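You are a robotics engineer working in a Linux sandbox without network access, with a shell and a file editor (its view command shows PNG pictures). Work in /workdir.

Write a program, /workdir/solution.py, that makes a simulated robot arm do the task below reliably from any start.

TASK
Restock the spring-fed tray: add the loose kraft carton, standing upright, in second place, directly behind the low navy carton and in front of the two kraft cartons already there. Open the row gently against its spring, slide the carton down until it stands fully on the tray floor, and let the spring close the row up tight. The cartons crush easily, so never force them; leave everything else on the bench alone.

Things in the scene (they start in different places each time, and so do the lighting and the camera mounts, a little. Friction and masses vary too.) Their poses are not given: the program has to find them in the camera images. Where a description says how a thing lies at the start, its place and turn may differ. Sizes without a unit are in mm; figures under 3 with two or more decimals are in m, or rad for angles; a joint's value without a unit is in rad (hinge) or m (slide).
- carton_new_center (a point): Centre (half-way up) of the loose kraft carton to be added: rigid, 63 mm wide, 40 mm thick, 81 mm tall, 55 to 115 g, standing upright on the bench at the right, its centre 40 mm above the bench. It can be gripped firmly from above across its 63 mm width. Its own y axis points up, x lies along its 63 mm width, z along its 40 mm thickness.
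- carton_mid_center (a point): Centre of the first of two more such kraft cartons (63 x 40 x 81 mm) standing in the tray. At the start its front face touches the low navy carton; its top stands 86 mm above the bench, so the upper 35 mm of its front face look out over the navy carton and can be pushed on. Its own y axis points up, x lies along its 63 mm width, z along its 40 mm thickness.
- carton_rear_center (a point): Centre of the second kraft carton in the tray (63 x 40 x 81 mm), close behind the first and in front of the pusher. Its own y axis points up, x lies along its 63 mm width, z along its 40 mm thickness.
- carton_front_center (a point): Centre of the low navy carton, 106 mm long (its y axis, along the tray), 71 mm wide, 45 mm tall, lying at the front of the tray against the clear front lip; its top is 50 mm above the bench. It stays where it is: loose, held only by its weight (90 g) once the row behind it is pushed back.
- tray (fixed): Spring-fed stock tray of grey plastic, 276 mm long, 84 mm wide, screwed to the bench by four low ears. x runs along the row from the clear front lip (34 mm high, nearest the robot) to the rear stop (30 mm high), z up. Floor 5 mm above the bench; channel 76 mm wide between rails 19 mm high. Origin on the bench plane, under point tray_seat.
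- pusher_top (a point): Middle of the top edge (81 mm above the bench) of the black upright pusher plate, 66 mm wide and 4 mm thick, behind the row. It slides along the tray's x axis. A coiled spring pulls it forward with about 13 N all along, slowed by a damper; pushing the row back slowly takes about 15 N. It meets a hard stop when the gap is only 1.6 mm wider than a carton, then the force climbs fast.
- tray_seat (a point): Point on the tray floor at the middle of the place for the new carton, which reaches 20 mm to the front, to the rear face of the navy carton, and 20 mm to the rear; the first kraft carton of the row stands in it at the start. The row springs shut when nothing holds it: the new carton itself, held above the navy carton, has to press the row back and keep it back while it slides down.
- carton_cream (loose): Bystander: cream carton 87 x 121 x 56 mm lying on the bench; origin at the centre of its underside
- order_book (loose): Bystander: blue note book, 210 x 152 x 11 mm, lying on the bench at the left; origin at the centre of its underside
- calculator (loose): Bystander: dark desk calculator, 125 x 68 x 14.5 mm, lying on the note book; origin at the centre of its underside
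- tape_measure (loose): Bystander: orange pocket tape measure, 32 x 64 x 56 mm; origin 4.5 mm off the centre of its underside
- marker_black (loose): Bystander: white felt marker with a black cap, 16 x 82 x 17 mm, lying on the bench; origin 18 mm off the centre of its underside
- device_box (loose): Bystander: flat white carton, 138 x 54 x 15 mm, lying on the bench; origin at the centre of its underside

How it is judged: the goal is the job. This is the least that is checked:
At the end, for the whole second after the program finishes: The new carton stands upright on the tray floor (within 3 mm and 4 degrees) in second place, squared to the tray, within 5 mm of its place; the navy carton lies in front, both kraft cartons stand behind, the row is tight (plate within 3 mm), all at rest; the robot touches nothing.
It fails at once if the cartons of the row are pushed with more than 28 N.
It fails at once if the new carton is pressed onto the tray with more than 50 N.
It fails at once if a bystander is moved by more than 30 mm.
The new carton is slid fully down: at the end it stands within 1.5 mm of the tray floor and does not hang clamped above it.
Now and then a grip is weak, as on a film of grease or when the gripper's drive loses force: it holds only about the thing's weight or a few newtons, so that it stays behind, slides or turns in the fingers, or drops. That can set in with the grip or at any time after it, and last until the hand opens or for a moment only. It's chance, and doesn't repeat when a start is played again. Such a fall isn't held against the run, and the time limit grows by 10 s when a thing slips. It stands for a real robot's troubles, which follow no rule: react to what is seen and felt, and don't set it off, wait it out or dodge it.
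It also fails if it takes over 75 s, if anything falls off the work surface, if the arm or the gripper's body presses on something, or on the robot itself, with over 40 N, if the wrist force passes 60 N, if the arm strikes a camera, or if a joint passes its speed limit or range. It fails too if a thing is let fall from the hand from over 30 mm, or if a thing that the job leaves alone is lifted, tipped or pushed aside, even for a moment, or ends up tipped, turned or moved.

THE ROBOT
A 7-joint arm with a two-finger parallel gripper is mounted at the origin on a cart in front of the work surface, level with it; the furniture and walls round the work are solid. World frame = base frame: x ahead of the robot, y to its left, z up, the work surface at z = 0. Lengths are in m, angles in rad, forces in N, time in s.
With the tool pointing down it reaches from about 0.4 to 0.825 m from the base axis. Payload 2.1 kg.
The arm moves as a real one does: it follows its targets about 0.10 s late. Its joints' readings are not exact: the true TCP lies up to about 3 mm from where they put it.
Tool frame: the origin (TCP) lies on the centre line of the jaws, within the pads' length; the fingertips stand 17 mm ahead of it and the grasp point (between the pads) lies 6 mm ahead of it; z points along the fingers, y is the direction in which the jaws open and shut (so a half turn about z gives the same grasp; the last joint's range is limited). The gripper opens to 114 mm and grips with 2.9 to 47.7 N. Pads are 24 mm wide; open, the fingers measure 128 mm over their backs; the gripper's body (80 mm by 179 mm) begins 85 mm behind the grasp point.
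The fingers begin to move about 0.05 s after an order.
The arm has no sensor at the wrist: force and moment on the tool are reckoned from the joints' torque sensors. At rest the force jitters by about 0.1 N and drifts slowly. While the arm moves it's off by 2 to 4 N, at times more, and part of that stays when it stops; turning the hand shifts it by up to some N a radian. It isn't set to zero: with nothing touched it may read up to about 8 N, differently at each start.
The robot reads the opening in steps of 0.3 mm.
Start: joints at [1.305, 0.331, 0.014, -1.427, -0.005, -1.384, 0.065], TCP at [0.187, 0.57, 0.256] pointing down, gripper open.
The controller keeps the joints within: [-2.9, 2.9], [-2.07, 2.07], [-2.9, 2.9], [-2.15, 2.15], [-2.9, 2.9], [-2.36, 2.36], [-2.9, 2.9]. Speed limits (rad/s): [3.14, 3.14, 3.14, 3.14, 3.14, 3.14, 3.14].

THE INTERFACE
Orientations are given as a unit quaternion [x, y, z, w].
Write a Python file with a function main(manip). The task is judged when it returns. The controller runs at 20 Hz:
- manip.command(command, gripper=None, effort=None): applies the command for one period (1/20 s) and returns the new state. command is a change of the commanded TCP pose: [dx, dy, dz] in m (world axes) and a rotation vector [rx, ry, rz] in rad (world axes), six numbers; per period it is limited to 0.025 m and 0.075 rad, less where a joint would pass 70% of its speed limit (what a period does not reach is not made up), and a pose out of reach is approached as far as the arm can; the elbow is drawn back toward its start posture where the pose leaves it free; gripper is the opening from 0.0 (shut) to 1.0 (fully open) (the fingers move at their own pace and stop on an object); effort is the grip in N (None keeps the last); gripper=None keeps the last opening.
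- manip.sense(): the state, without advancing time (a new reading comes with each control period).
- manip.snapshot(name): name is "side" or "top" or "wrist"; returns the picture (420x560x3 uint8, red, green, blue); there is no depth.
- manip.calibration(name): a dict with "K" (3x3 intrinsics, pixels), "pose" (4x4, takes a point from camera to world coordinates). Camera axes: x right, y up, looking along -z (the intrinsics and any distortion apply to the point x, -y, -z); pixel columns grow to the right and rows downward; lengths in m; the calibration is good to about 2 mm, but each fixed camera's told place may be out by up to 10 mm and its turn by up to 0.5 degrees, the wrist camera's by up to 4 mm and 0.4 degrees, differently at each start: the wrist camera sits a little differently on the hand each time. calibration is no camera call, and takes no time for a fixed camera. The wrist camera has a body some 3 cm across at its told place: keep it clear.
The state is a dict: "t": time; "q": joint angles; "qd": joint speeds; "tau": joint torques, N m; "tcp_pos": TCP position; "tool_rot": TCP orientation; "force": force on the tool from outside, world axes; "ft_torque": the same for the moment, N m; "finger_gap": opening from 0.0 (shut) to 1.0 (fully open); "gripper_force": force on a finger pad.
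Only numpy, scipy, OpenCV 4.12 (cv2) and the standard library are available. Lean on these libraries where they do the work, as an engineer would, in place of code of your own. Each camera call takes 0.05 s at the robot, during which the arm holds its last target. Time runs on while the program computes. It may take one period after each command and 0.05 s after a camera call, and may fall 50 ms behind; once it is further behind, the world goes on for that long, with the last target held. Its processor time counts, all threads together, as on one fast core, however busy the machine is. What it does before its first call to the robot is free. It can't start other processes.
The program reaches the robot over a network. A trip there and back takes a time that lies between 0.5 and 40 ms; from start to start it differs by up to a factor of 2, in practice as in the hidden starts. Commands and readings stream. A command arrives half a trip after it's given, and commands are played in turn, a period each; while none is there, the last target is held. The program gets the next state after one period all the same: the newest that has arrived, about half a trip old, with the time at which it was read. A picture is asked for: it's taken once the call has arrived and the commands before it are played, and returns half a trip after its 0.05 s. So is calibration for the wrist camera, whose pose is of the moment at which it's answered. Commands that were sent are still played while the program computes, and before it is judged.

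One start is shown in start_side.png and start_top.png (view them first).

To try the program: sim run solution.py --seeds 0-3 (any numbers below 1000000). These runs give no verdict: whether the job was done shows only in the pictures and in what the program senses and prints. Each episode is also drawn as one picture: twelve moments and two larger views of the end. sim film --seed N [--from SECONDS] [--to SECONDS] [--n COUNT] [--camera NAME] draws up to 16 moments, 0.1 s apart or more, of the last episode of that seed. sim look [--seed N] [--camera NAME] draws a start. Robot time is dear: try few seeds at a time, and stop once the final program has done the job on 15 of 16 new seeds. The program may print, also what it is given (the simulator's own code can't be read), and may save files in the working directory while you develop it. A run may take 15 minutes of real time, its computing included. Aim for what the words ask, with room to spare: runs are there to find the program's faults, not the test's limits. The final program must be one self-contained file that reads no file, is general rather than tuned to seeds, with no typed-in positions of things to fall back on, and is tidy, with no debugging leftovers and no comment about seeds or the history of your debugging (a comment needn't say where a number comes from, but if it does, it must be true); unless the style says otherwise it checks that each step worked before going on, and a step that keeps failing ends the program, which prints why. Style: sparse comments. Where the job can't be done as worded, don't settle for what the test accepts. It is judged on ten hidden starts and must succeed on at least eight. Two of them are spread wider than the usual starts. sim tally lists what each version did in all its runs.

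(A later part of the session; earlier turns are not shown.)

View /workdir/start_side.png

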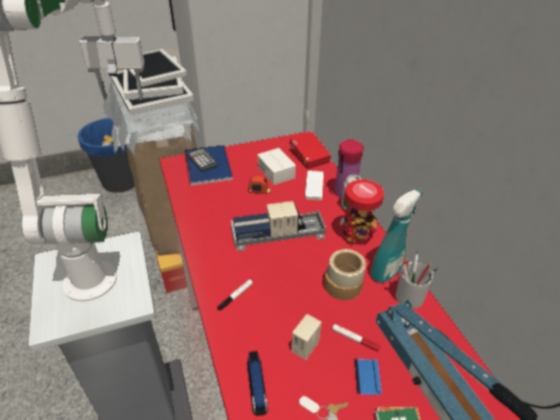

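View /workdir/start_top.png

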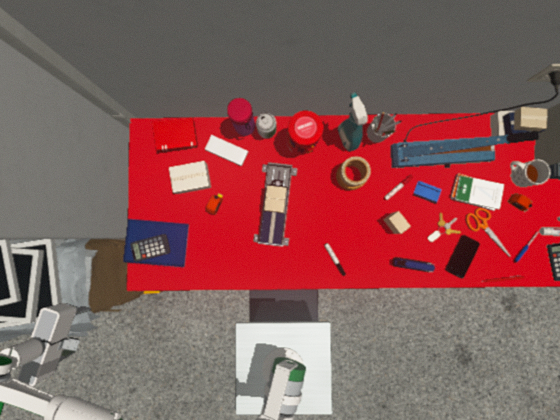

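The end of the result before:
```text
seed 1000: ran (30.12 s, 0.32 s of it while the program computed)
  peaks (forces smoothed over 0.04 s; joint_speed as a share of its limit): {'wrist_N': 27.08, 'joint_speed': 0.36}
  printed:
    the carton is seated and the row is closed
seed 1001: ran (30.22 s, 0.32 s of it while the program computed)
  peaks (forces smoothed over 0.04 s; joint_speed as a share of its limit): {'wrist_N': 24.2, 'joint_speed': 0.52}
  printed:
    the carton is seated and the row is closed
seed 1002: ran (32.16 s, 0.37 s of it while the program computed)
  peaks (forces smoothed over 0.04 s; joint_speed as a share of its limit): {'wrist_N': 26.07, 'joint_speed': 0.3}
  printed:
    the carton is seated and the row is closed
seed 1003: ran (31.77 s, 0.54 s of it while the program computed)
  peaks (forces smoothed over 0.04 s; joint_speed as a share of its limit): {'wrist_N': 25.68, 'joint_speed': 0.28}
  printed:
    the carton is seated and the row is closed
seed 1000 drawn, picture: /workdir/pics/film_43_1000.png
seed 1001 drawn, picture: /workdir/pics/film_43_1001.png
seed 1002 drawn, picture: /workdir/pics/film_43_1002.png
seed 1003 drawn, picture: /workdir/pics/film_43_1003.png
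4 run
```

```bash
cd /workdir && md5sum solution.py && sim run solution.py --seeds 1004-1009 2>&1 | tail -60
```

```bash
cd /workdir && cat solution.py
```

```text
90a7fed08a2ffe38f311394196ae8f78  solution.py
seed 1004: ran (35.1 s, 0.44 s of it while the program computed)
  peaks (forces smoothed over 0.04 s; joint_speed as a share of its limit): {'wrist_N': 25.11, 'joint_speed': 0.57}
  printed:
    the carton is seated and the row is closed
seed 1005: ran (31.24 s, 0.62 s of it while the program computed)
  peaks (forces smoothed over 0.04 s; joint_speed as a share of its limit): {'wrist_N': 25.56, 'joint_speed': 0.23}
  printed:
    the carton is seated and the row is closed
seed 1006: ran (32.22 s, 0.62 s of it while the program computed)
  peaks (forces smoothed over 0.04 s; joint_speed as a share of its limit): {'wrist_N': 25.55, 'joint_speed': 0.23}
  printed:
    the carton is seated and the row is closed
seed 1007: ran (32.31 s, 0.61 s of it while the program computed)
  peaks (forces smoothed over 0.04 s; joint_speed as a share of its limit): {'wrist_N': 26.75, 'joint_speed': 0.25}
  printed:
    the carton is seated and the row is closed
seed 1008: ran (33.82 s, 0.49 s of it while the program computed)
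  peaks (forces smoothed over 0.04 s; joint_speed as a share of its limit): {'wrist_N': 27.5, 'joint_speed': 0.25}
  printed:
    the carton is seated and the row is closed
seed 1009: ran (33.67 s, 0.69 s of it while the program computed)
  peaks (forces smoothed over 0.04 s; joint_speed as a share of its limit): {'wrist_N': 27.06, 'joint_speed': 0.31}
  printed:
    the carton is seated and the row is closed
seed 1004 drawn, picture: /workdir/pics/film_49_1004.png
seed 1005 drawn, picture: /workdir/pics/film_49_1005.png
seed 1006 drawn, picture: /workdir/pics/film_49_1006.png
seed 1007 drawn, picture: /workdir/pics/film_49_1007.png
seed 1008 drawn, picture: /workdir/pics/film_49_1008.png
seed 1009 drawn, picture: /workdir/pics/film_49_1009.png
6 run
```

```text
"""Restock a spring-fed tray: press the row back with the new carton and slide it down in second place.

Frames have z up. Tray: origin on the bench under the seat, x along the row. Hand: at the TCP, jaws along y,
camera toward +x. Carton: at its centre, thickness along x, width along y.
"""
import itertools

import cv2
import numpy as np
from numpy.linalg import inv, norm
from scipy.optimize import least_squares
from scipy.spatial.transform import Rotation

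DT = 0.05
THICK, WIDE, TALL = 0.040, 0.063, 0.081
OUTLINE = np.array([0.0392, 0.0616, 0.0805])  # a carton as the wrist camera sees it
CORNERS = np.array(list(itertools.product((-0.5, 0.5), repeat=3))) * OUTLINE
FLOOR, RAIL_TOP, NAVY_TOP, ROW_TOP = 0.005, 0.019, 0.050, 0.086
TRAY_HALF, NAVY_LENGTH, SPARE_TRAVEL = 0.042, 0.106, 0.0016
TIP, PAD_HALF, FULL_GAP = 0.017, 0.012, 0.114

GRIP_FORCE, LIGHT_FORCE = 40.0, 5.0
CLEAR_GAP = (WIDE + 0.015) / FULL_GAP
GRASP = (-0.003, 0.0, 0.022 + TIP - TALL / 2)  # deep, so that the row's push has little leverage
CARRY_Z, PUSH_Z = 0.064, NAVY_TOP + 0.008
READY_X = -THICK - 0.012
VIEW_Z = 0.20
HOLD_FORCE, PUSH_LIMIT, DOWN_LIMIT = 14.5, 23.0, 26.0
ATTEMPTS, LAST_START = 4, 62.0


class Failure(Exception):
    """The job cannot go on."""


class Setback(Exception):
    """The carton has to be let go and gripped anew."""


# Geometry

def pose(xyz=(0, 0, 0), yaw=0.0, pitch=0.0):
    T = np.eye(4)
    T[:3, :3] = Rotation.from_euler("ZY", (yaw, pitch)).as_matrix()
    T[:3, 3] = xyz
    return T


def yaw_of(T):
    return np.arctan2(T[1, 0], T[0, 0])


def apply(T, points):
    return np.asarray(points) @ T[:3, :3].T + T[:3, 3]


def difference(A, B):
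    return np.r_[A[:3, 3] - B[:3, 3], Rotation.from_matrix(A[:3, :3] @ B[:3, :3].T).as_rotvec()]


def shifted(T, change):
    out = pose(T[:3, 3] + change[:3])
    out[:3, :3] = Rotation.from_rotvec(change[3:]).as_matrix() @ T[:3, :3]
    return out


def widened(factor):
    return np.diag([1, factor, 1, 1])


def at_height(T, z):
    return pose((0, 0, z - T[2, 3])) @ T


# Vision

def ramp(x, zero, one):
    return np.clip((x - zero) / (one - zero), 0, 1)


def not_bench(rgb):
    return ramp(rgb[..., 1] / rgb[..., 0], 0.35, 0.65)


def kraft(rgb):
    r, g, b = np.moveaxis(rgb, -1, 0)
    tan = ramp(g / r, 0.45, 0.7) * ramp(g / r, 1.08, 1.02) * ramp((g - b) / g, 0.03, 0.08) * ramp(r, 40, 55)
    return np.maximum(tan, ramp(g, 190, 220))


def pale(rgb):
    return ramp(rgb[..., :2].min(-1), 60, 190)


def navy(rgb):
    return ramp(rgb[..., 2] / rgb[..., 0], 0.5, 0.8) * ramp(rgb[..., 1], 125, 105)


class View:
    def __init__(self, image, K, camera):
        self.rgb = cv2.GaussianBlur(image.astype(np.float32) + 1, (3, 3), 0.6)
        self.K, self.camera = K, camera

    def project(self, points):
        p = (points - self.camera[:3, 3]) @ self.camera[:3, :3]
        return p[..., :2] / p[..., 2:] * (-self.K[0, 0], self.K[1, 1]) + self.K[:2, 2]

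    def sees(self, uv):
        return np.all((uv > 4) & (uv < np.array(self.rgb.shape[1::-1]) - 5), axis=-1)

    def sample(self, uv):
        return cv2.remap(self.rgb, uv.astype(np.float32), None, cv2.INTER_LINEAR, borderMode=cv2.BORDER_REPLICATE)


class Plan:
    """A view resampled on a level grid at height z."""
    STEP = 0.002

    def __init__(self, view, z, low, high):
        self.low = np.asarray(low)
        x, y = np.meshgrid(*(np.arange(a, b, self.STEP) for a, b in zip(low, high)), indexing="ij")
        self.points = np.dstack([x, y, np.full_like(x, z)])
        self.uv = view.project(self.points)
        self.rgb = view.sample(self.uv)

    def match(self, boxes, yaws, allowed=True):
        """Best (x, y, yaw) for a pattern of (mask, x offset, half length, half width, weight of the surround)."""
        n = int(max(np.hypot(abs(dx) + a + 0.01, b + 0.01) for _, dx, a, b, _ in boxes) / self.STEP)
        i, j = np.mgrid[-n:n + 1, -n:n + 1] * self.STEP
        best = (-np.inf, None)
        for yaw in yaws:
            u, v = i * np.cos(yaw) + j * np.sin(yaw), j * np.cos(yaw) - i * np.sin(yaw)
            score = 0
            for mask, dx, a, b, surround in boxes:
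                outside = np.maximum(abs(u - dx) - a, abs(v) - b)
                inner, ring = outside < 0, (outside >= 0) & (outside < 0.01)
                kernel = (inner / inner.sum() - surround * ring / ring.sum()).astype(np.float32)
                score = score + cv2.filter2D(mask.astype(np.float32), -1, kernel, borderType=cv2.BORDER_REPLICATE)
            score = np.where(allowed, score, -1)
            peak = np.unravel_index(score.argmax(), score.shape)
            if score[peak] > best[0]:
                best = score[peak], np.r_[self.points[peak][:2], yaw]
        return best

    def match_carton(self, mask, allowed=True):
        return self.match([(mask, 0, THICK / 2, WIDE / 2, 1)], np.radians(np.arange(-90, 90, 7.5)), allowed)


def find_edge(view, mask, uv, normal, reach):
    """Offsets along the outward normal at which the mask ends; NaN where it does not.

    In a short search a plain step in colour also counts, as the backdrop may pass the mask too.
    """
    steps = np.arange(-reach - 3, reach + 4)
    rgb = view.sample(uv[:, None] + steps[:, None] * normal)
    inner, outer = mask(rgb[:, :-4]), mask(rgb[:, 4:])
    fall = inner - outer
    if reach <= 8:
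        contrast = norm(rgb[:, :-4] - rgb[:, 4:], axis=-1) / norm(rgb[:, :-4], axis=-1)
        fall = np.maximum(fall, 0.8 * inner * ramp(contrast, 0, 0.25))
    fall = (fall[:, :-2] + fall[:, 1:-1] + fall[:, 2:]) / 3
    best = np.argmax(fall - 0.1 * abs(steps[3:-3]) / reach, axis=1)
    rows = np.arange(len(uv))
    colours = rgb[rows[:, None], best[:, None] + np.arange(1, 6)]
    colours = colours - colours[:, -1:]
    share = (colours * colours[:, :1]).sum(-1) / ((colours[:, :1] ** 2).sum(-1) + 1)
    return np.where(fall[rows, best] > 0.55, steps[best + 3] + np.clip(share, 0, 1).sum(-1) - 2.5, np.nan)


def trace(view, edges, T, reach):
    """For each edge in view: model points, their pixels, the outward normal, and the offsets found.

    edges(view, T) lists (mask, end, end, a point on the inner side) in the model's frame.
    """
    for mask, a, b, inside in edges(view, T):
        ua, ub, ui = view.project(apply(T, [a, b, inside]))
        points = np.linspace(a, b, int(norm(ub - ua) / 3) + 2)[1:-1]
        uv = view.project(apply(T, points))
        seen = view.sees(uv)
        if seen.any():
            normal = (ub - ua)[::-1] * (1, -1) / norm(ub - ua)
            normal *= np.sign(normal @ (ua - ui))
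            yield points[seen], uv[seen], normal, find_edge(view, mask, uv[seen], normal, reach)


def fit_edges(view, edges, place, start, spread, reaches=(24, 12, 6, 3)):
    """Fit the pose place(parameters) to the picture; gives the parameters and the share of points that agree."""
    start, spread = np.asarray(start, float), np.asarray(spread)
    x = np.zeros(len(start))
    for reach in reaches:
        found = [np.c_[points, np.tile(normal, (len(uv), 1)), uv @ normal + offsets]
                 for points, uv, normal, offsets in trace(view, edges, place(start + x * spread), reach)]
        if not found:
            return start, 0.0
        found = np.vstack(found)
        hits = found[np.isfinite(found[:, 5])]

        def misfit(x):
            uv = view.project(apply(place(start + x * spread), hits[:, :3]))
            return np.r_[(uv * hits[:, 3:5]).sum(1) - hits[:, 5], x]

        x = least_squares(misfit, x, loss="cauchy", f_scale=reach / 3, max_nfev=8, xtol=1e-3, ftol=1e-3).x
    return start + x * spread, np.sum(abs(misfit(x)[:len(hits)]) < 1.5) / len(found)


def lid_unmoved(view, T):
    return all(np.mean(abs(offsets) < 4) > 0.35 for *_, offsets in trace(view, lid_edges, T, 5))


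def carton_edges(view, T):
    hull = cv2.convexHull(view.project(apply(T, CORNERS)).astype(np.float32), returnPoints=False).ravel()
    return [(kraft, CORNERS[i], CORNERS[j], (0, 0, 0)) for i, j in zip(hull, np.roll(hull, 1))]


def lid_edges(view, T):
    """The edges of a carton's top that stay distinct when it stands against the row."""
    x, y, z = OUTLINE / 2
    ends = [(x, -y, z), (-x, -y, z), (-x, y, z), (x, y, z)]
    return [(kraft, a, b, (0, 0, z)) for a, b in zip(ends, ends[1:])]


def tray_edges(view, T):
    x = -OUTLINE[0] / 2
    edges = [(kraft, (x, -0.028, ROW_TOP), (x, 0.028, ROW_TOP), (0, 0, ROW_TOP))]
    for y in (-TRAY_HALF, TRAY_HALF):
        edges.append((not_bench, (-0.10, y, RAIL_TOP), (0.115, y, RAIL_TOP), (0, 0, RAIL_TOP)))
    return edges


def finger_edges(view, T):
    edges = []
    for y in (-FULL_GAP / 2, FULL_GAP / 2):
        corner, inside = (-PAD_HALF, y, -TIP), (0, y, 0)
        edges += [(not_bench, corner, end, inside) for end in ((PAD_HALF, y, -TIP), (-PAD_HALF, y, 0.03))]
    return edges


def row_end(view, tray):
    """Tray x at which the cartons' tops end at the black pusher."""
    x = np.arange(0.03, 0.118, 0.0005)
    points = np.stack(np.broadcast_arrays(x, np.array([[-0.022], [-0.016], [0.016], [0.022]]), ROW_TOP), -1)
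    rgb = view.sample(view.project(apply(tray, points)))
    tops = np.median(kraft(rgb) * ramp(rgb[..., 1], 60, 80), axis=0) > 0.5
    return x[np.argmax(np.cumsum(tops - 0.5))]


# Motion

class Arm:
    """Steers the hand. The arm is soft, so a trim integrates away what it falls short of its goal."""

    def __init__(self, manip):
        self.manip = manip
        self.state = manip.sense()
        self.goal = self.sent = self.hand
        self.trim = np.zeros(6)

    @property
    def hand(self):
        T = pose(self.state["tcp_pos"])
        T[:3, :3] = Rotation.from_quat(self.state["tool_rot"]).as_matrix() * (1, -1, -1)
        return T

    @property
    def force(self):
        return np.array(self.state["force"])

    @property
    def gap(self):
        return self.state["finger_gap"] * FULL_GAP

    def step(self, goal=None, **grip):
        if goal is not None:
            self.goal = goal
        target = shifted(self.goal, self.trim)
        self.state = self.manip.command(difference(target, self.sent), **grip)
        self.sent = target

    def wait(self, seconds, **grip):
        for _ in range(round(seconds / DT)):
            self.step(**grip)

    def move(self, *goals, speed=0.35, watch=None, **grip):
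        """Pass smoothly through the goals; stops early and gives True if watch() does."""
        start = self.goal
        way = np.array([np.zeros(6)] + [difference(goal, start) for goal in goals])
        legs = np.diff(way, axis=0)
        times = np.r_[0, np.cumsum(np.maximum(norm(legs[:, :3], axis=1) / speed, norm(legs[:, 3:], axis=1) / 1.1))]
        ease = np.hanning(11)[1:-1]
        ticks = np.arange(1 - len(ease), times[-1] / DT + len(ease)) * DT
        path = [np.convolve(np.interp(ticks, times, axis), ease / ease.sum(), "valid") for axis in way.T]
        for change in np.transpose(path):
            self.step(shifted(start, change), **grip)
            if watch and watch():
                return True
        return False

    def settle(self, watch=None):
        self.wait(0.15)
        for tick in range(20):
            error = difference(self.goal, self.hand)
            if tick > 2 and norm(error[:3]) < 0.0007 and norm(error[3:]) < 0.002:
                break
            self.trim += 0.2 * error
            self.step()
            if watch:
                watch()


class Job:
    def __init__(self, manip):
        self.manip, self.arm = manip, Arm(manip)
        wrist = manip.calibration("wrist")
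        self.K, self.eye = wrist["K"], inv(self.arm.hand) @ wrist["pose"]
        self.tray = self.grasp = self.clearance = None
        self.held = self.seen = self.rest = None
        self.last_check = 0.0
        self.holding_row = self.was_weak = False
        self.free_force = self.free_trim = None

    def run(self):
        near = self.survey()
        for _ in range(ATTEMPTS):
            try:
                self.grip(self.find_carton(near))
                if not self.in_slot():
                    self.carry()
                self.insert()
                self.release()
                self.inspect()
                return
            except Setback as why:
                print(f"{self.arm.state['t']:.1f} s: {why}")
                near = self.let_go()
                if self.arm.state["t"] > LAST_START:
                    raise Failure("no time is left for another attempt") from None
        raise Failure(f"the carton was not seated in {ATTEMPTS} attempts")

    # Looking

    def look_from(self, hand):
        self.arm.move(hand, gripper=1.0)
        self.arm.wait(0.35)
        image = self.manip.snapshot("wrist")
        self.arm.step()
        return View(image, self.K, self.arm.hand @ self.eye)

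    def look_in_hand(self):
        self.last_check = self.arm.state["t"]
        return View(self.manip.snapshot("wrist"), self.K, self.eye)

    def calibrate(self):
        """Correct the camera's place by the fingers, and pick the deepest grasp that keeps the lid in view."""
        view = self.look_in_hand()
        offset, agreed = fit_edges(view, finger_edges, pose, np.zeros(3), np.full(3, 0.004), (14, 8, 4, 3))
        if agreed > 0.3:
            self.eye = view.camera = pose(-offset) @ self.eye
        for rise in np.arange(0, 0.008, 0.001):
            self.grasp = pose(np.add(GRASP, (0, 0, rise)))
            if view.project(apply(inv(self.grasp), OUTLINE * (-0.5, 0, 0.5)))[1] < len(view.rgb) - 12:
                break

    def survey(self):
        """Locate the tray, map the bench, and give the rough pose of the loose carton."""
        calibration = self.manip.calibration("top")
        top = View(self.manip.snapshot("top"), calibration["K"], calibration["pose"])
        reach = (0.28, -0.60), (0.76, 0.36)
        plan = Plan(top, ROW_TOP, *reach)
        score, row = plan.match([(pale(plan.rgb), THICK / 2, THICK, WIDE / 2, 1),
                                 (navy(plan.rgb), -(THICK + NAVY_LENGTH) / 2, 0.05, 0.034, 0),
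                                 (not_bench(plan.rgb), 0, 0.135, TRAY_HALF + 0.004, 1)],
                                np.radians(np.arange(-45, 46, 5)))
        if score < 1.5:
            raise Failure("the tray is not in the top picture")
        rough = pose((*row[:2], 0), row[2])
        score, spot = plan.match_carton(pale(plan.rgb), apply(inv(rough), plan.points)[..., 1] < -0.08)
        if score < 0.4:
            raise Failure("the loose carton is not in the top picture")

        self.find_tray(rough)
        carton = pose((*spot[:2], TALL / 2), spot[2])
        self.map_bench(Plan(top, 0.01, *reach), top, carton, self.tray[:2, 3] - row[:2])
        return pose(self.tray[:3, 3] - rough[:3, 3]) @ carton

    def find_tray(self, guess):
        for _ in range(3):
            view = self.look_from(at_height(guess, VIEW_Z))
            self.calibrate()
            view.camera = self.arm.hand @ self.eye
            p, agreed = fit_edges(view, tray_edges, lambda p: pose((*p[:2], 0), p[2]) @ widened(p[3]),
< truncated lines 391-392 >
...       guess = pose((*p[:2], 0), p[2])
            if agreed > 0.6 and abs(row_end(view, guess) - 1.5 * THICK) < 0.005:
                self.tray = guess
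                return
        raise Failure("the wrist camera cannot make out the tray and its row")

    def map_bench(self, plan, top, carton, offset):
        outline = cv2.convexHull(top.project(apply(carton, CORNERS * 1.3)).astype(np.int32))
        own = cv2.fillConvexPoly(np.zeros(top.rgb.shape[:2], np.uint8), outline, 1)
        free = (not_bench(plan.rgb) < 0.5) | (cv2.remap(own, plan.uv.astype(np.float32), None, cv2.INTER_NEAREST) > 0)
        distance = cv2.distanceTransform(free.astype(np.uint8), cv2.DIST_L2, 5) * plan.STEP

        def clearance(xy):
            cells = np.clip(((xy - offset - plan.low) / plan.STEP).astype(int), 0, np.array(free.shape) - 1)
            return distance[cells[..., 0], cells[..., 1]]

        self.clearance = clearance

    def find_carton(self, near):
        """Pose of the new carton, standing in the tray or on the bench around the given pose."""
        if abs(apply(inv(self.tray), near[:3, 3])[1]) < TRAY_HALF + WIDE / 2:
            carton = self.find_in_tray()
            if carton is not None:
                return carton
        carton, low, high = near, near[:2, 3] - 0.11, near[:2, 3] + 0.11
        for z in (VIEW_Z - 0.03, VIEW_Z, VIEW_Z + 0.03):
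            view = self.look_from(at_height(self.handy(carton), z) @ pose((-0.02, 0, 0)))
            plan = Plan(view, TALL, low, high)
            x, y, _ = np.moveaxis(apply(inv(self.tray), plan.points), -1, 0)
            on_bench = (abs(y) > TRAY_HALF + 0.015) | (x < -NAVY_LENGTH - THICK)
            _, spot = plan.match_carton(kraft(plan.rgb) * view.sees(plan.uv), on_bench)
            p, agreed = fit_edges(view, carton_edges, lambda p: pose(p[:3], p[3]), [*spot[:2], TALL / 2, spot[2]],
                                  (0.01, 0.01, 0.004, 0.2))
            if agreed > 0.7 and abs(p[2] - TALL / 2) < 0.008:
                return self.handy(pose((*p[:2], TALL / 2), p[3]))
            carton = pose((*spot[:2], TALL / 2), spot[2])
        raise Failure("no upright carton to be seen on the bench")

    def find_in_tray(self):
        view = self.look_from(at_height(self.tray, VIEW_Z))
        if row_end(view, self.tray) > 2.5 * THICK - 0.005:
            (y, z, yaw, _), agreed = self.fit_in_slot(view)
            if agreed < 0.5 or not FLOOR - 0.005 < z < NAVY_TOP + 0.005:
                raise Failure("the carton sits askew in the row")
            return self.tray @ pose((0, y, np.clip(z, FLOOR, NAVY_TOP - 0.003) + TALL / 2), yaw)

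        def on_navy(p):
            return self.tray @ pose((*p[:2], NAVY_TOP + TALL / 2), p[2])

        fits = [fit_edges(view, lid_edges, on_navy, (x, 0, 0), (0.02, 0.01, 0.2))
                for x in np.arange(-THICK, -NAVY_LENGTH - THICK / 2, -0.015)]
        p, agreed = max(fits, key=lambda fit: fit[1])
        return on_navy(p) if agreed > 0.78 else None

    def fit_in_slot(self, view):
        """The navy carton fixes x, so the front edge of the lid, seen from behind, tells the height."""
        def in_slot(p):
            return self.tray @ pose((0, p[0], p[1] + TALL / 2), p[2]) @ widened(p[3])

        fits = [fit_edges(view, lid_edges, in_slot, (0, z, 0, 1), (0.005, 0.02, 0.02, 0.02), (12, 6, 3))
                for z in np.linspace(FLOOR, NAVY_TOP, 4)]
        return max(fits, key=lambda fit: fit[1])

    def handy(self, carton):
        """The carton's pose or its half turn, whichever asks less of the wrist."""
        middle = (np.arctan2(carton[1, 3], carton[0, 3]) + yaw_of(self.tray)) / 2
        return carton if np.cos(yaw_of(carton) - middle) > 0 else carton @ pose(yaw=np.pi)

    # Holding

    def carton(self):
        """Tray x, y and height of the underside of the held carton."""
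        return apply(inv(self.tray) @ self.arm.hand @ self.held, (0, 0, -TALL / 2))

    def in_slot(self):
        x, y, z = self.carton()
        return abs(x) < 0.01 and abs(y) < 0.02 and z < NAVY_TOP - 0.002

    def hand_for(self, x, z, y=0.0):
        return self.tray @ pose((x, y, z + TALL / 2)) @ inv(self.held)

    def grip(self, carton):
        arm = self.arm
        self.held, self.rest = None, carton
        hand = carton @ self.grasp
        arm.move(at_height(hand, carton[2, 3] + TALL / 2 + TIP + 0.012), speed=0.2, gripper=CLEAR_GAP)
        arm.settle()
        free = arm.force
        if arm.move(hand, speed=0.07, watch=lambda: arm.force[2] - free[2] > 12):
            raise Setback("a finger met something on the way down")
        arm.settle()
        self.free_force, self.free_trim = arm.force, arm.trim.copy()
        arm.wait(0.5, gripper=0.0, effort=GRIP_FORCE)
        self.held = inv(arm.hand) @ carton
        if self.empty() or self.weak():
            raise Setback("the fingers did not close firmly on the carton")

        pitch = np.arcsin(-self.held[2, 0])
        p, agreed = fit_edges(self.look_in_hand(), lid_edges if self.in_slot() else carton_edges,
                              lambda p: pose(p[:3], p[3], pitch), [*self.held[:3, 3], yaw_of(self.held)],
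                              (0.004, 0.002, 0.004, 0.03), (8, 8, 4, 3))
        if agreed < 0.5 or abs(p[0] + GRASP[0]) > 0.005 or abs(p[3]) > 0.03:
            raise Setback("the carton does not sit square in the fingers")
        self.seen = pose(p[:3], p[3], pitch)
        self.held = at_height(self.seen, self.held[2, 3])

    def empty(self):
        return abs(self.arm.gap - WIDE) > 0.005

    def weak(self):
        return self.arm.state["gripper_force"] < GRIP_FORCE / 2

    def check_grip(self, every=0.4):
        if self.empty():
            raise Setback("the carton is not between the fingers")
        if self.weak() and self.was_weak:
            raise Setback("the grip is weak")
        due = self.was_weak or self.arm.state["t"] - self.last_check >= every
        self.was_weak = self.weak()
        if due and not lid_unmoved(self.look_in_hand(), self.seen):
            raise Setback("the carton slipped in the fingers")

    def carry(self):
        arm = self.arm
        x, y, _ = self.carton()
        on_navy = abs(y) < TRAY_HALF and x > -NAVY_LENGTH - THICK
        lifted = at_height(arm.goal, self.hand_for(x, PUSH_Z if on_navy else CARRY_Z)[2, 3])
        arm.move(lifted, speed=0.1, watch=lambda: self.check_grip(0.2))
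        if on_navy:
            way = [pose(self.tray[:3, 0] * min(READY_X - x, 0)) @ arm.goal]
        else:
            way = self.route(self.hand_for(READY_X, CARRY_Z, np.copysign(0.095, y)))
        free = arm.force

        def watch():
            here = arm.hand @ self.held
            if abs(self.carton()[1]) < 0.07:
                self.rest = self.tray @ pose((READY_X, 0, NAVY_TOP + TALL / 2))
            elif self.clearance(here[:2, 3]) > 0.045:
                self.rest = pose((*here[:2, 3], TALL / 2), yaw_of(here))
            if norm(arm.force - free) > 20:
                raise Setback("the carton met something on the way")
            self.check_grip()

        arm.move(*way, self.hand_for(READY_X, PUSH_Z), speed=0.15, watch=watch)
        arm.settle(watch)
        self.free_force, self.free_trim = arm.force, arm.trim.copy()

    def route(self, gate):
        """Way to the gate beside the tray over the clearest bench; the hand turns only once it is under way."""
        start = self.arm.goal
        a, b = start[:2, 3], gate[:2, 3]

        def line(via):
            return np.vstack([np.linspace(a, via, 20, endpoint=False), np.linspace(via, b, 21)])

        def cost(via):
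            points = line(via)
            crowding = np.maximum(0.06 - self.clearance(points[1:]), 0) / 0.01
            return norm(np.diff(points, axis=0), axis=1) @ (1 + crowding ** 2 + 100 * (norm(points[1:], axis=1) < 0.41))

        vias = [a + (b - a) * share + (dx, 0) for share in (0.2, 0.4, 0.6, 0.8) for dx in np.arange(-0.1, 0.11, 0.02)]
        points = line(min(vias, key=cost))
        run = np.r_[0, np.cumsum(norm(np.diff(points, axis=0), axis=1))]
        turned = ramp(run, min(0.035, run[-1] / 2), run[-1])
        turn = difference(gate, start)[3:]
        return [shifted(start, np.r_[xy - a, 0, share * turn]) for xy, share in zip(points[1:], turned[1:])]

    # Working in the tray

    def load(self):
        """Force with which the carton pushes the row back, and force with which it presses down."""
        force = self.tray[:3, :3].T @ (self.arm.force - self.free_force)
        return -force[0], force[2]

    def press(self, x, z, hold_height=False):
        """One period toward a goal that leads the carton, while the trim keeps it centred and square."""
        arm, goal = self.arm, self.hand_for(x, z)
        error = difference(goal, arm.hand)
        across = self.tray[:3, 1]
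        aside = error[:3] @ across
        arm.trim[:3] += 0.25 * (aside - np.clip(aside, -0.001, 0.001)) * across
        if hold_height:
            arm.trim[2] += 0.15 * error[2] + 0.0001 * max(self.load()[1] - 3, 0)
        arm.trim[3:] += 0.2 * error[3:]
        arm.step(goal)
        if self.holding_row and self.load()[0] < 6:
            raise Setback("the carton no longer holds the row back")
        self.holding_row = self.holding_row or self.load()[0] > 11
        self.check_grip(0.6)

    def insert(self):
        x, _, z = self.carton()
        self.holding_row = False
        self.slide_down(self.open_row(x, z), z)

    def open_row(self, lead, z):
        """Push the row back until the pusher just touches its stop; gives the commanded x that holds it there."""
        track = []
        while True:
            x, (push, _) = self.carton()[0], self.load()
            if x < -THICK - 0.003 and push < 7:
                self.free_force = self.free_force + 0.25 * (self.arm.force - self.free_force)
            track.append((lead, x))
            before = [old_x for old_lead, old_x in track if old_lead < lead - 0.002]
            near_stop = self.holding_row and x > SPARE_TRAVEL - 0.005
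            if near_stop and before and x - before[-1] < 0.0004:
                return lead
            if push > PUSH_LIMIT or lead > 0.045:
                raise Setback("the row does not give way")
            if x > SPARE_TRAVEL + 0.005 or push < 6 and x > max(track[0][1], -THICK) + 0.005:
                raise Setback("the carton does not move the row")
            lead += 0.0003 if near_stop else 0.0009
            self.press(lead, z, hold_height=True)

    def slide_down(self, lead, z_lead):
        stop, sliding, heights = self.carton()[0], [], [np.inf] * 2
        for _ in range(6):
            lead -= 0.0007 * (self.load()[0] > HOLD_FORCE - 1)
            self.press(lead, z_lead)
        while True:
            (x, _, z), (push, down) = self.carton(), self.load()
            heights.append(z)
            near_floor = z < FLOOR + 0.005
            seating_force = np.clip(np.median(sliding[-10:] or [HOLD_FORCE]) + 5, 16, DOWN_LIMIT - 3)
            if near_floor and down > seating_force and heights[-3] - z < 0.0003:
                break
            if down > DOWN_LIMIT or push > PUSH_LIMIT:
                raise Setback("the carton is stuck above the floor")
            if z < FLOOR - 0.005:
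                raise Setback("the carton does not follow the hand")
            if not near_floor:
                sliding.append(down)
            entered = z < NAVY_TOP - 0.005
            slack = stop - x - 0.0005
            if slack > 0 and not entered:
                lead += 0.5 * slack
            else:
                lead += 0.00015 * np.clip(HOLD_FORCE - push, -4, 1 if entered else 0)
            z_lead -= 0.0009 if entered and z > FLOOR + 0.007 else 0.0004
            self.press(lead, z_lead)
        self.check_grip(0)

    def unload(self, hand):
        """Take the strain out of the arm, so that it does not spring when the fingers open."""
        arm = self.arm
        arm.goal, arm.trim = shifted(arm.sent, -self.free_trim), self.free_trim.copy()
        arm.move(hand, speed=0.03)
        for _ in range(10):
            strain = arm.force - self.free_force
            arm.step(pose(np.clip(strain - np.clip(strain, -3, 3), -5, 5) * (1e-4, 1e-4, 2e-5)) @ arm.goal)

    def release(self):
        self.unload(pose(-SPARE_TRAVEL * self.tray[:3, 0] - (0, 0, 0.0005)) @ self.arm.hand)
        self.withdraw()

    def withdraw(self):
        arm = self.arm
        arm.wait(0.4, gripper=max(CLEAR_GAP, arm.state["finger_gap"]))
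        self.held = None
        arm.move(at_height(arm.goal, VIEW_Z - 0.03), speed=0.15)

    def inspect(self):
        view = self.look_from(at_height(self.tray, VIEW_Z))
        if abs(row_end(view, self.tray) - 2.5 * THICK) > 0.003:
            raise Setback("the row is not three cartons long and tight")
        (y, z, yaw, _), agreed = self.fit_in_slot(view)
        if agreed < 0.5 or abs(y) > 0.004 or z > FLOOR + 0.0035 or abs(yaw) > 0.05:
            raise Setback("the carton does not stand square and level in its place")

    def let_go(self):
        """Stand the carton down if it is still held, and clear the hand; gives the pose to look for it at."""
        arm = self.arm
        if self.held is not None:
            self.put_down()
        near = arm.hand @ inv(self.grasp)
        self.withdraw()
        return pose(near[:3, 3], yaw_of(near))

    def put_down(self):
        arm = self.arm
        x, y, _ = self.carton()
        if self.in_slot():
            self.unload(pose(-self.tray[:3, 0] * np.clip(x, 0, SPARE_TRAVEL)) @ arm.hand)
            return
        if abs(y) < 0.02 and x > -THICK + 0.003:
            if self.load()[0] < 8 or self.weak():
                self.yield_to_row()
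                return
            arm.move(at_height(arm.goal, self.hand_for(x, PUSH_Z)[2, 3]), speed=0.03)
            self.unload(self.hand_for(-THICK, PUSH_Z))
        down = self.rest @ inv(self.held)
        if self.empty() or arm.move(at_height(down, arm.goal[2, 3]), speed=0.15, watch=self.empty):
            return
        free = arm.force
        arm.move(down, speed=0.035, watch=lambda: self.empty() or arm.force[2] - free[2] > 9)
        self.unload(arm.hand)

    def yield_to_row(self):
        """The closing row would lever a loosely held carton over. Freed, it is shoved upright; then steady it."""
        arm = self.arm
        start, arm.trim = shifted(arm.sent, -self.free_trim), self.free_trim.copy()
        change = difference(self.hand_for(-THICK - 0.004, PUSH_Z), start)
        for share in (0.3, 0.6, 0.85, 1, 1):
            arm.step(shifted(start, share * change), gripper=(WIDE + 0.009) / FULL_GAP)
        arm.wait(0.6, gripper=0.0, effort=LIGHT_FORCE)


def main(manip):
    try:
        Job(manip).run()
        print("the carton is seated and the row is closed")
    except Failure as why:
        print(f"stopped: {why}")
```

```bash
cd /workdir && sim run solution.py --seeds 1010-1015 2>&1 | tail -60; ls pics | grep -E '_10(0|1)[0-9]\.png'
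```

View /workdir/pics/film_49_1004.png

```text
seed 1010: ran (52.75 s, 0.47 s of it while the program computed)
  peaks (forces smoothed over 0.04 s; joint_speed as a share of its limit): {'wrist_N': 24.32, 'joint_speed': 0.49}
  printed:
    9.0 s: the fingers did not close firmly on the carton
    19.2 s: the grip is weak
    the carton is seated and the row is closed
seed 1011: ran (32.99 s, 0.49 s of it while the program computed)
  peaks (forces smoothed over 0.04 s; joint_speed as a share of its limit): {'wrist_N': 25.05, 'joint_speed': 0.22}
  printed:
    the carton is seated and the row is closed
seed 1012: ran (30.63 s, 0.48 s of it while the program computed)
  peaks (forces smoothed over 0.04 s; joint_speed as a share of its limit): {'wrist_N': 23.55, 'joint_speed': 0.53}
  printed:
    the carton is seated and the row is closed
seed 1013: ran (32.13 s, 0.53 s of it while the program computed)
  peaks (forces smoothed over 0.04 s; joint_speed as a share of its limit): {'wrist_N': 25.94, 'joint_speed': 0.22}
  printed:
    the carton is seated and the row is closed
seed 1014: ran (38.67 s, 0.56 s of it while the program computed)
  peaks (forces smoothed over 0.04 s; joint_speed as a share of its limit): {'wrist_N': 24.01, 'joint_speed': 0.22}
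  printed:
    8.9 s: the fingers did not close firmly on the carton
    the carton is seated and the row is closed
seed 1015: ran (31.78 s, 0.51 s of it while the program computed)
  peaks (forces smoothed over 0.04 s; joint_speed as a share of its limit): {'wrist_N': 26.05, 'joint_speed': 0.24}
  printed:
    the carton is seated and the row is closed
seed 1010 drawn, picture: /workdir/pics/film_55_1010.png
seed 1011 drawn, picture: /workdir/pics/film_55_1011.png
seed 1012 drawn, picture: /workdir/pics/film_55_1012.png
seed 1013 drawn, picture: /workdir/pics/film_55_1013.png
seed 1014 drawn, picture: /workdir/pics/film_55_1014.png
seed 1015 drawn, picture: /workdir/pics/film_55_1015.png
6 run
film_43_1000.png
film_43_1001.png
film_43_1002.png
film_43_1003.png
film_49_1004.png
film_49_1005.png
film_49_1006.png
film_49_1007.png
film_49_1008.png
film_49_1009.png
film_55_1010.png
film_55_1011.png
film_55_1012.png
film_55_1013.png
film_55_1014.png
film_55_1015.png
```

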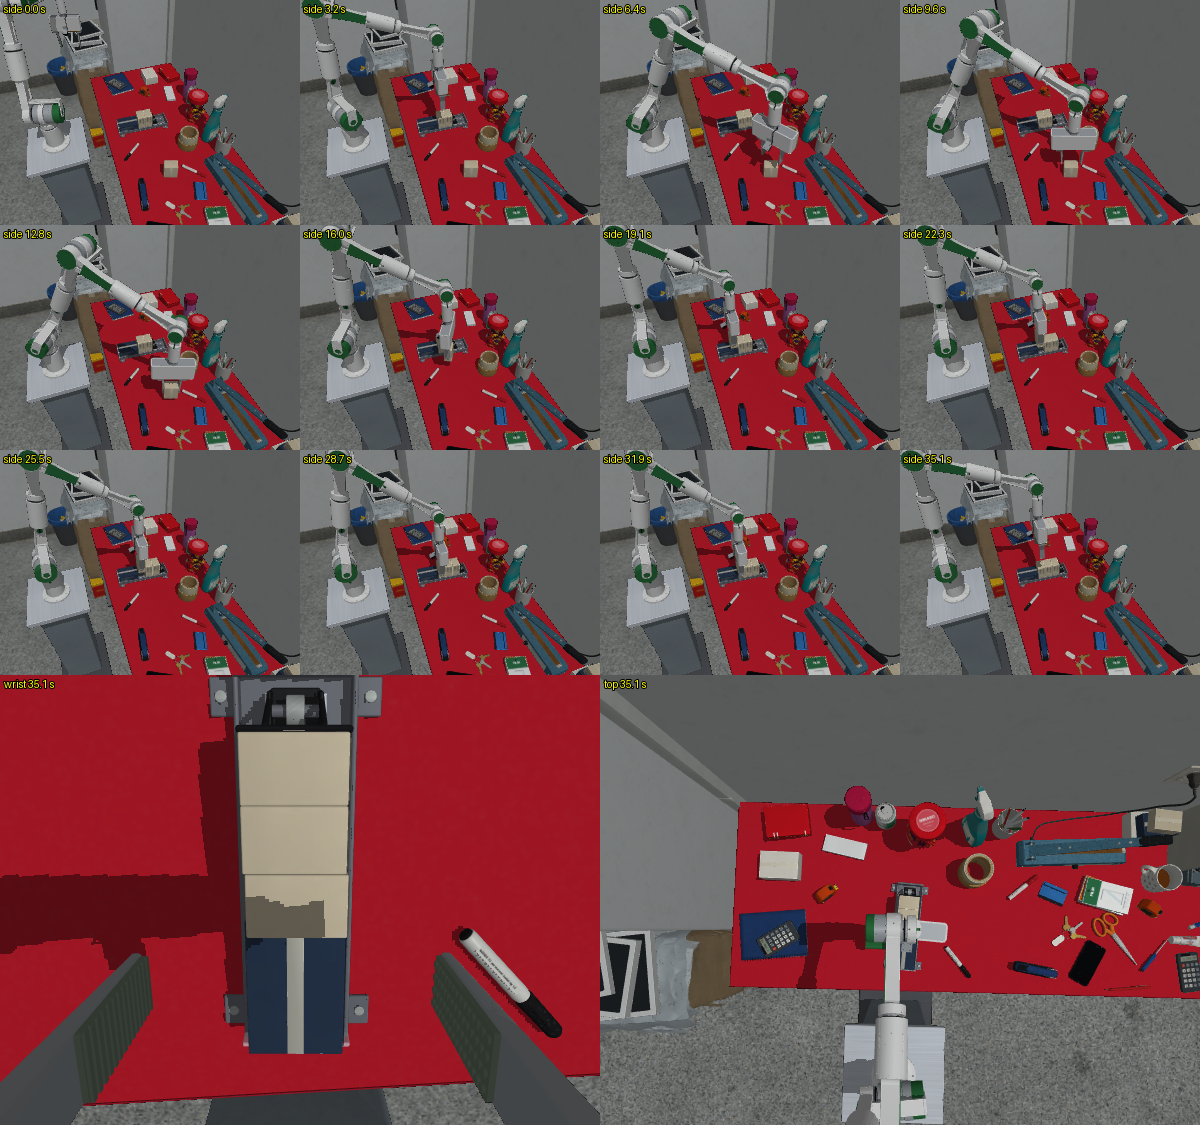

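```bash
cd /workdir && python3 - <<'E'
import cv2,glob,numpy as np
fs=sorted(glob.glob('pics/film_*_10[01][0-9].png'),key=lambda f:f[-8:])
t=[]
for f in fs:
    im=cv2.imread(f)[675:,190:410].copy()
    cv2.putText(im,f[-8:-4],(2,440),0,0.7,(0,255,255),2)
    t.append(im)
cv2.imwrite('m_end.png',np.vstack([np.hstack(t[:8]),np.hstack(t[8:])]))
print(len(fs))
E
sim tally | tail -15; md5sum solution.py
```

View /workdir/m_end.png

View /workdir/pics/film_55_1010.png

```text
16
versions 1-12: 18 runs
version 13, run1.py: 4 runs, on seeds 106,116,138,149; peak wrist force 26 N, highest fall 0 mm, largest shift of a thing to be left alone 1 mm
version 14, run1.py: 8 runs, on seeds 10-16,106; peak wrist force 25 N, highest fall 0 mm, largest shift of a thing to be left alone 1 mm
version 15, run2.py: 1 runs, on seeds 13; peak wrist force 6 N, highest fall 2 mm, largest shift of a thing to be left alone 1 mm
version 16, run2.py: 1 runs, on seeds 15; peak wrist force 2 N, highest fall 21 mm, largest shift of a thing to be left alone 1 mm
version 17, run2.py: 1 runs, on seeds 10; peak wrist force 7 N, highest fall 0 mm, largest shift of a thing to be left alone 1 mm
version 18, run2.py: 1 runs, on seeds 14; peak wrist force 18 N, highest fall 0 mm, largest shift of a thing to be left alone 0 mm
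version 19, run2.py: 1 runs, on seeds 11; peak wrist force 14 N, highest fall 7 mm, largest shift of a thing to be left alone 0 mm
version 20, run2.py: 1 runs, on seeds 11; peak wrist force 15 N, highest fall 0 mm, largest shift of a thing to be left alone 0 mm
version 21, run2.py: 1 runs, on seeds 13; peak wrist force 14 N, highest fall 28 mm, largest shift of a thing to be left alone 1 mm
version 22, run2.py: 1 runs, on seeds 11; peak wrist force 16 N, highest fall 4 mm, largest shift of a thing to be left alone 0 mm
version 23, run2.py: 1 runs, on seeds 12; peak wrist force 19 N, highest fall 3 mm, largest shift of a thing to be left alone 1 mm
version 24, solution.py as it stands: 16 runs, on seeds 1000-1015; peak wrist force 28 N, highest fall 0 mm, largest shift of a thing to be left alone 1 mm
90a7fed08a2ffe38f311394196ae8f78  solution.py
```

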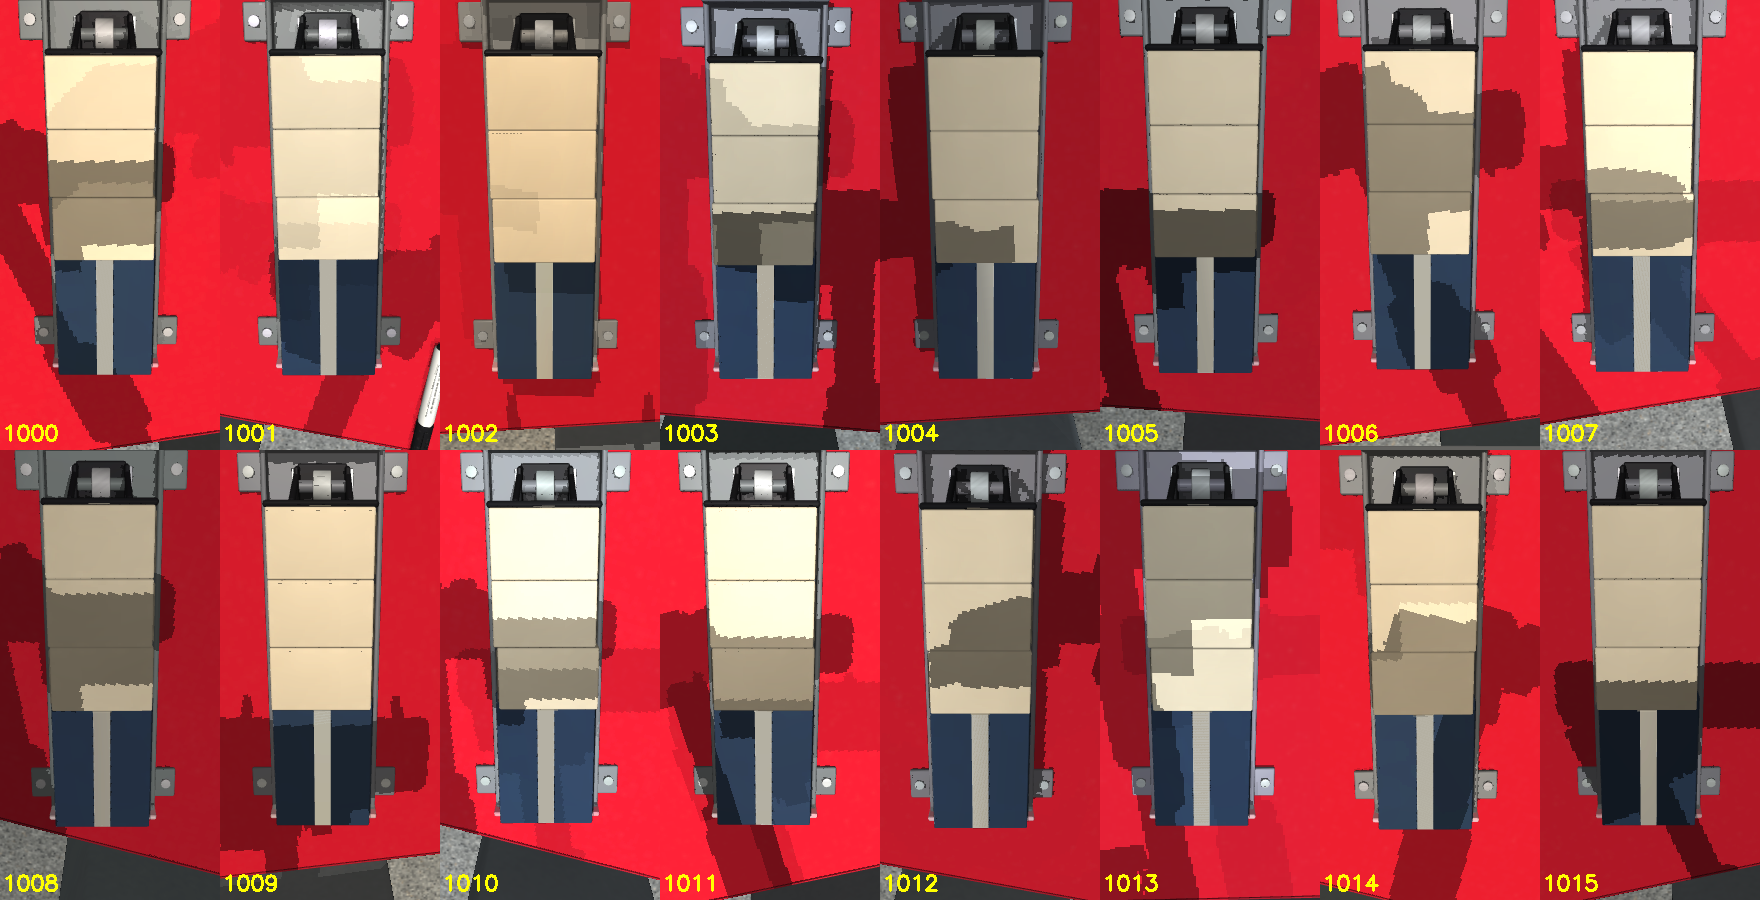

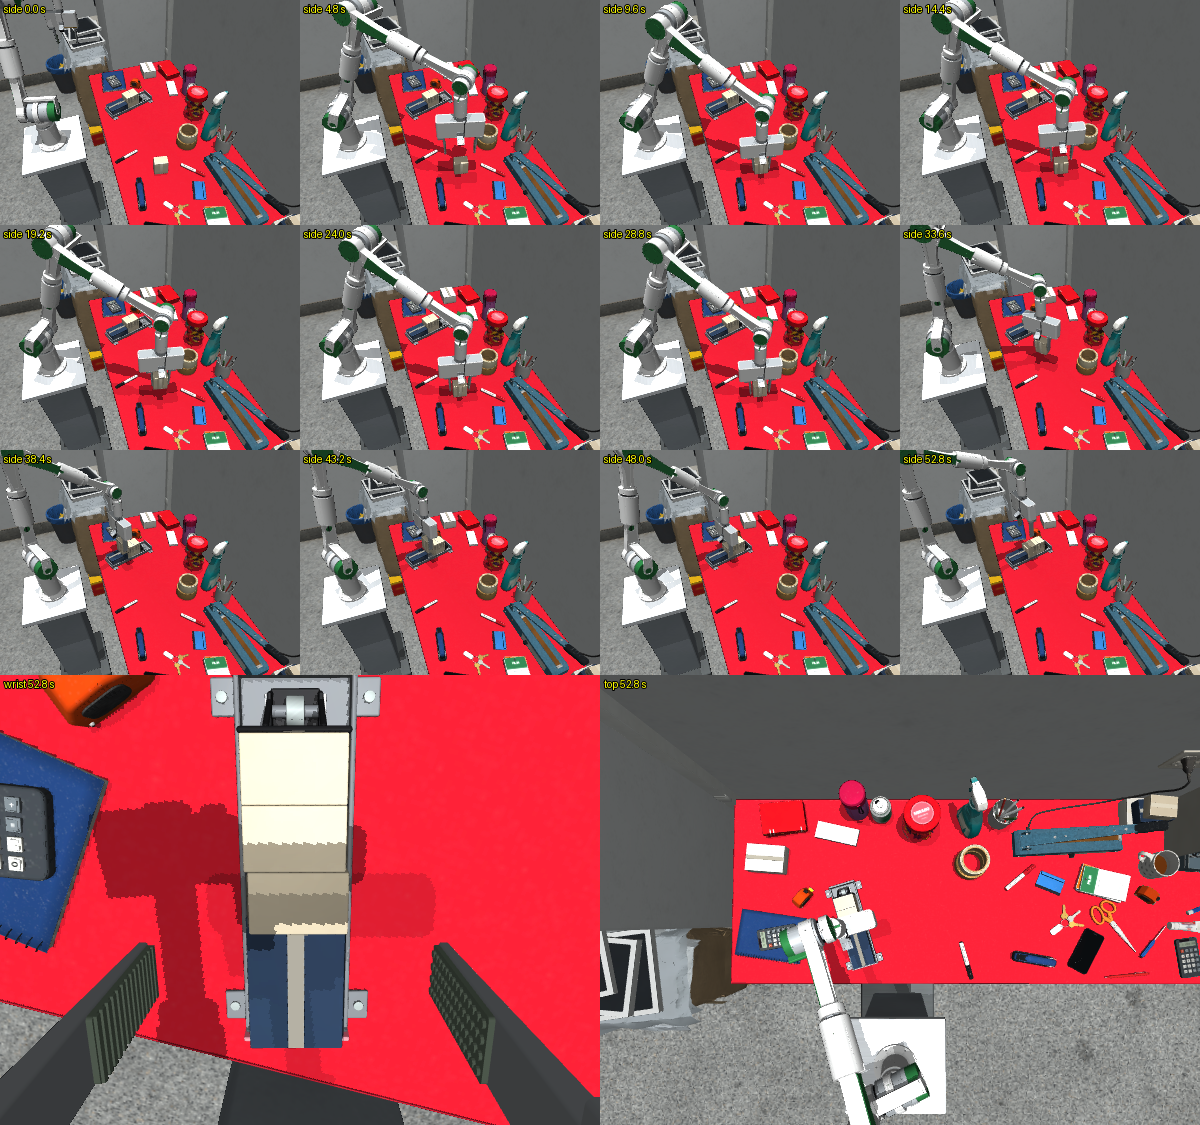

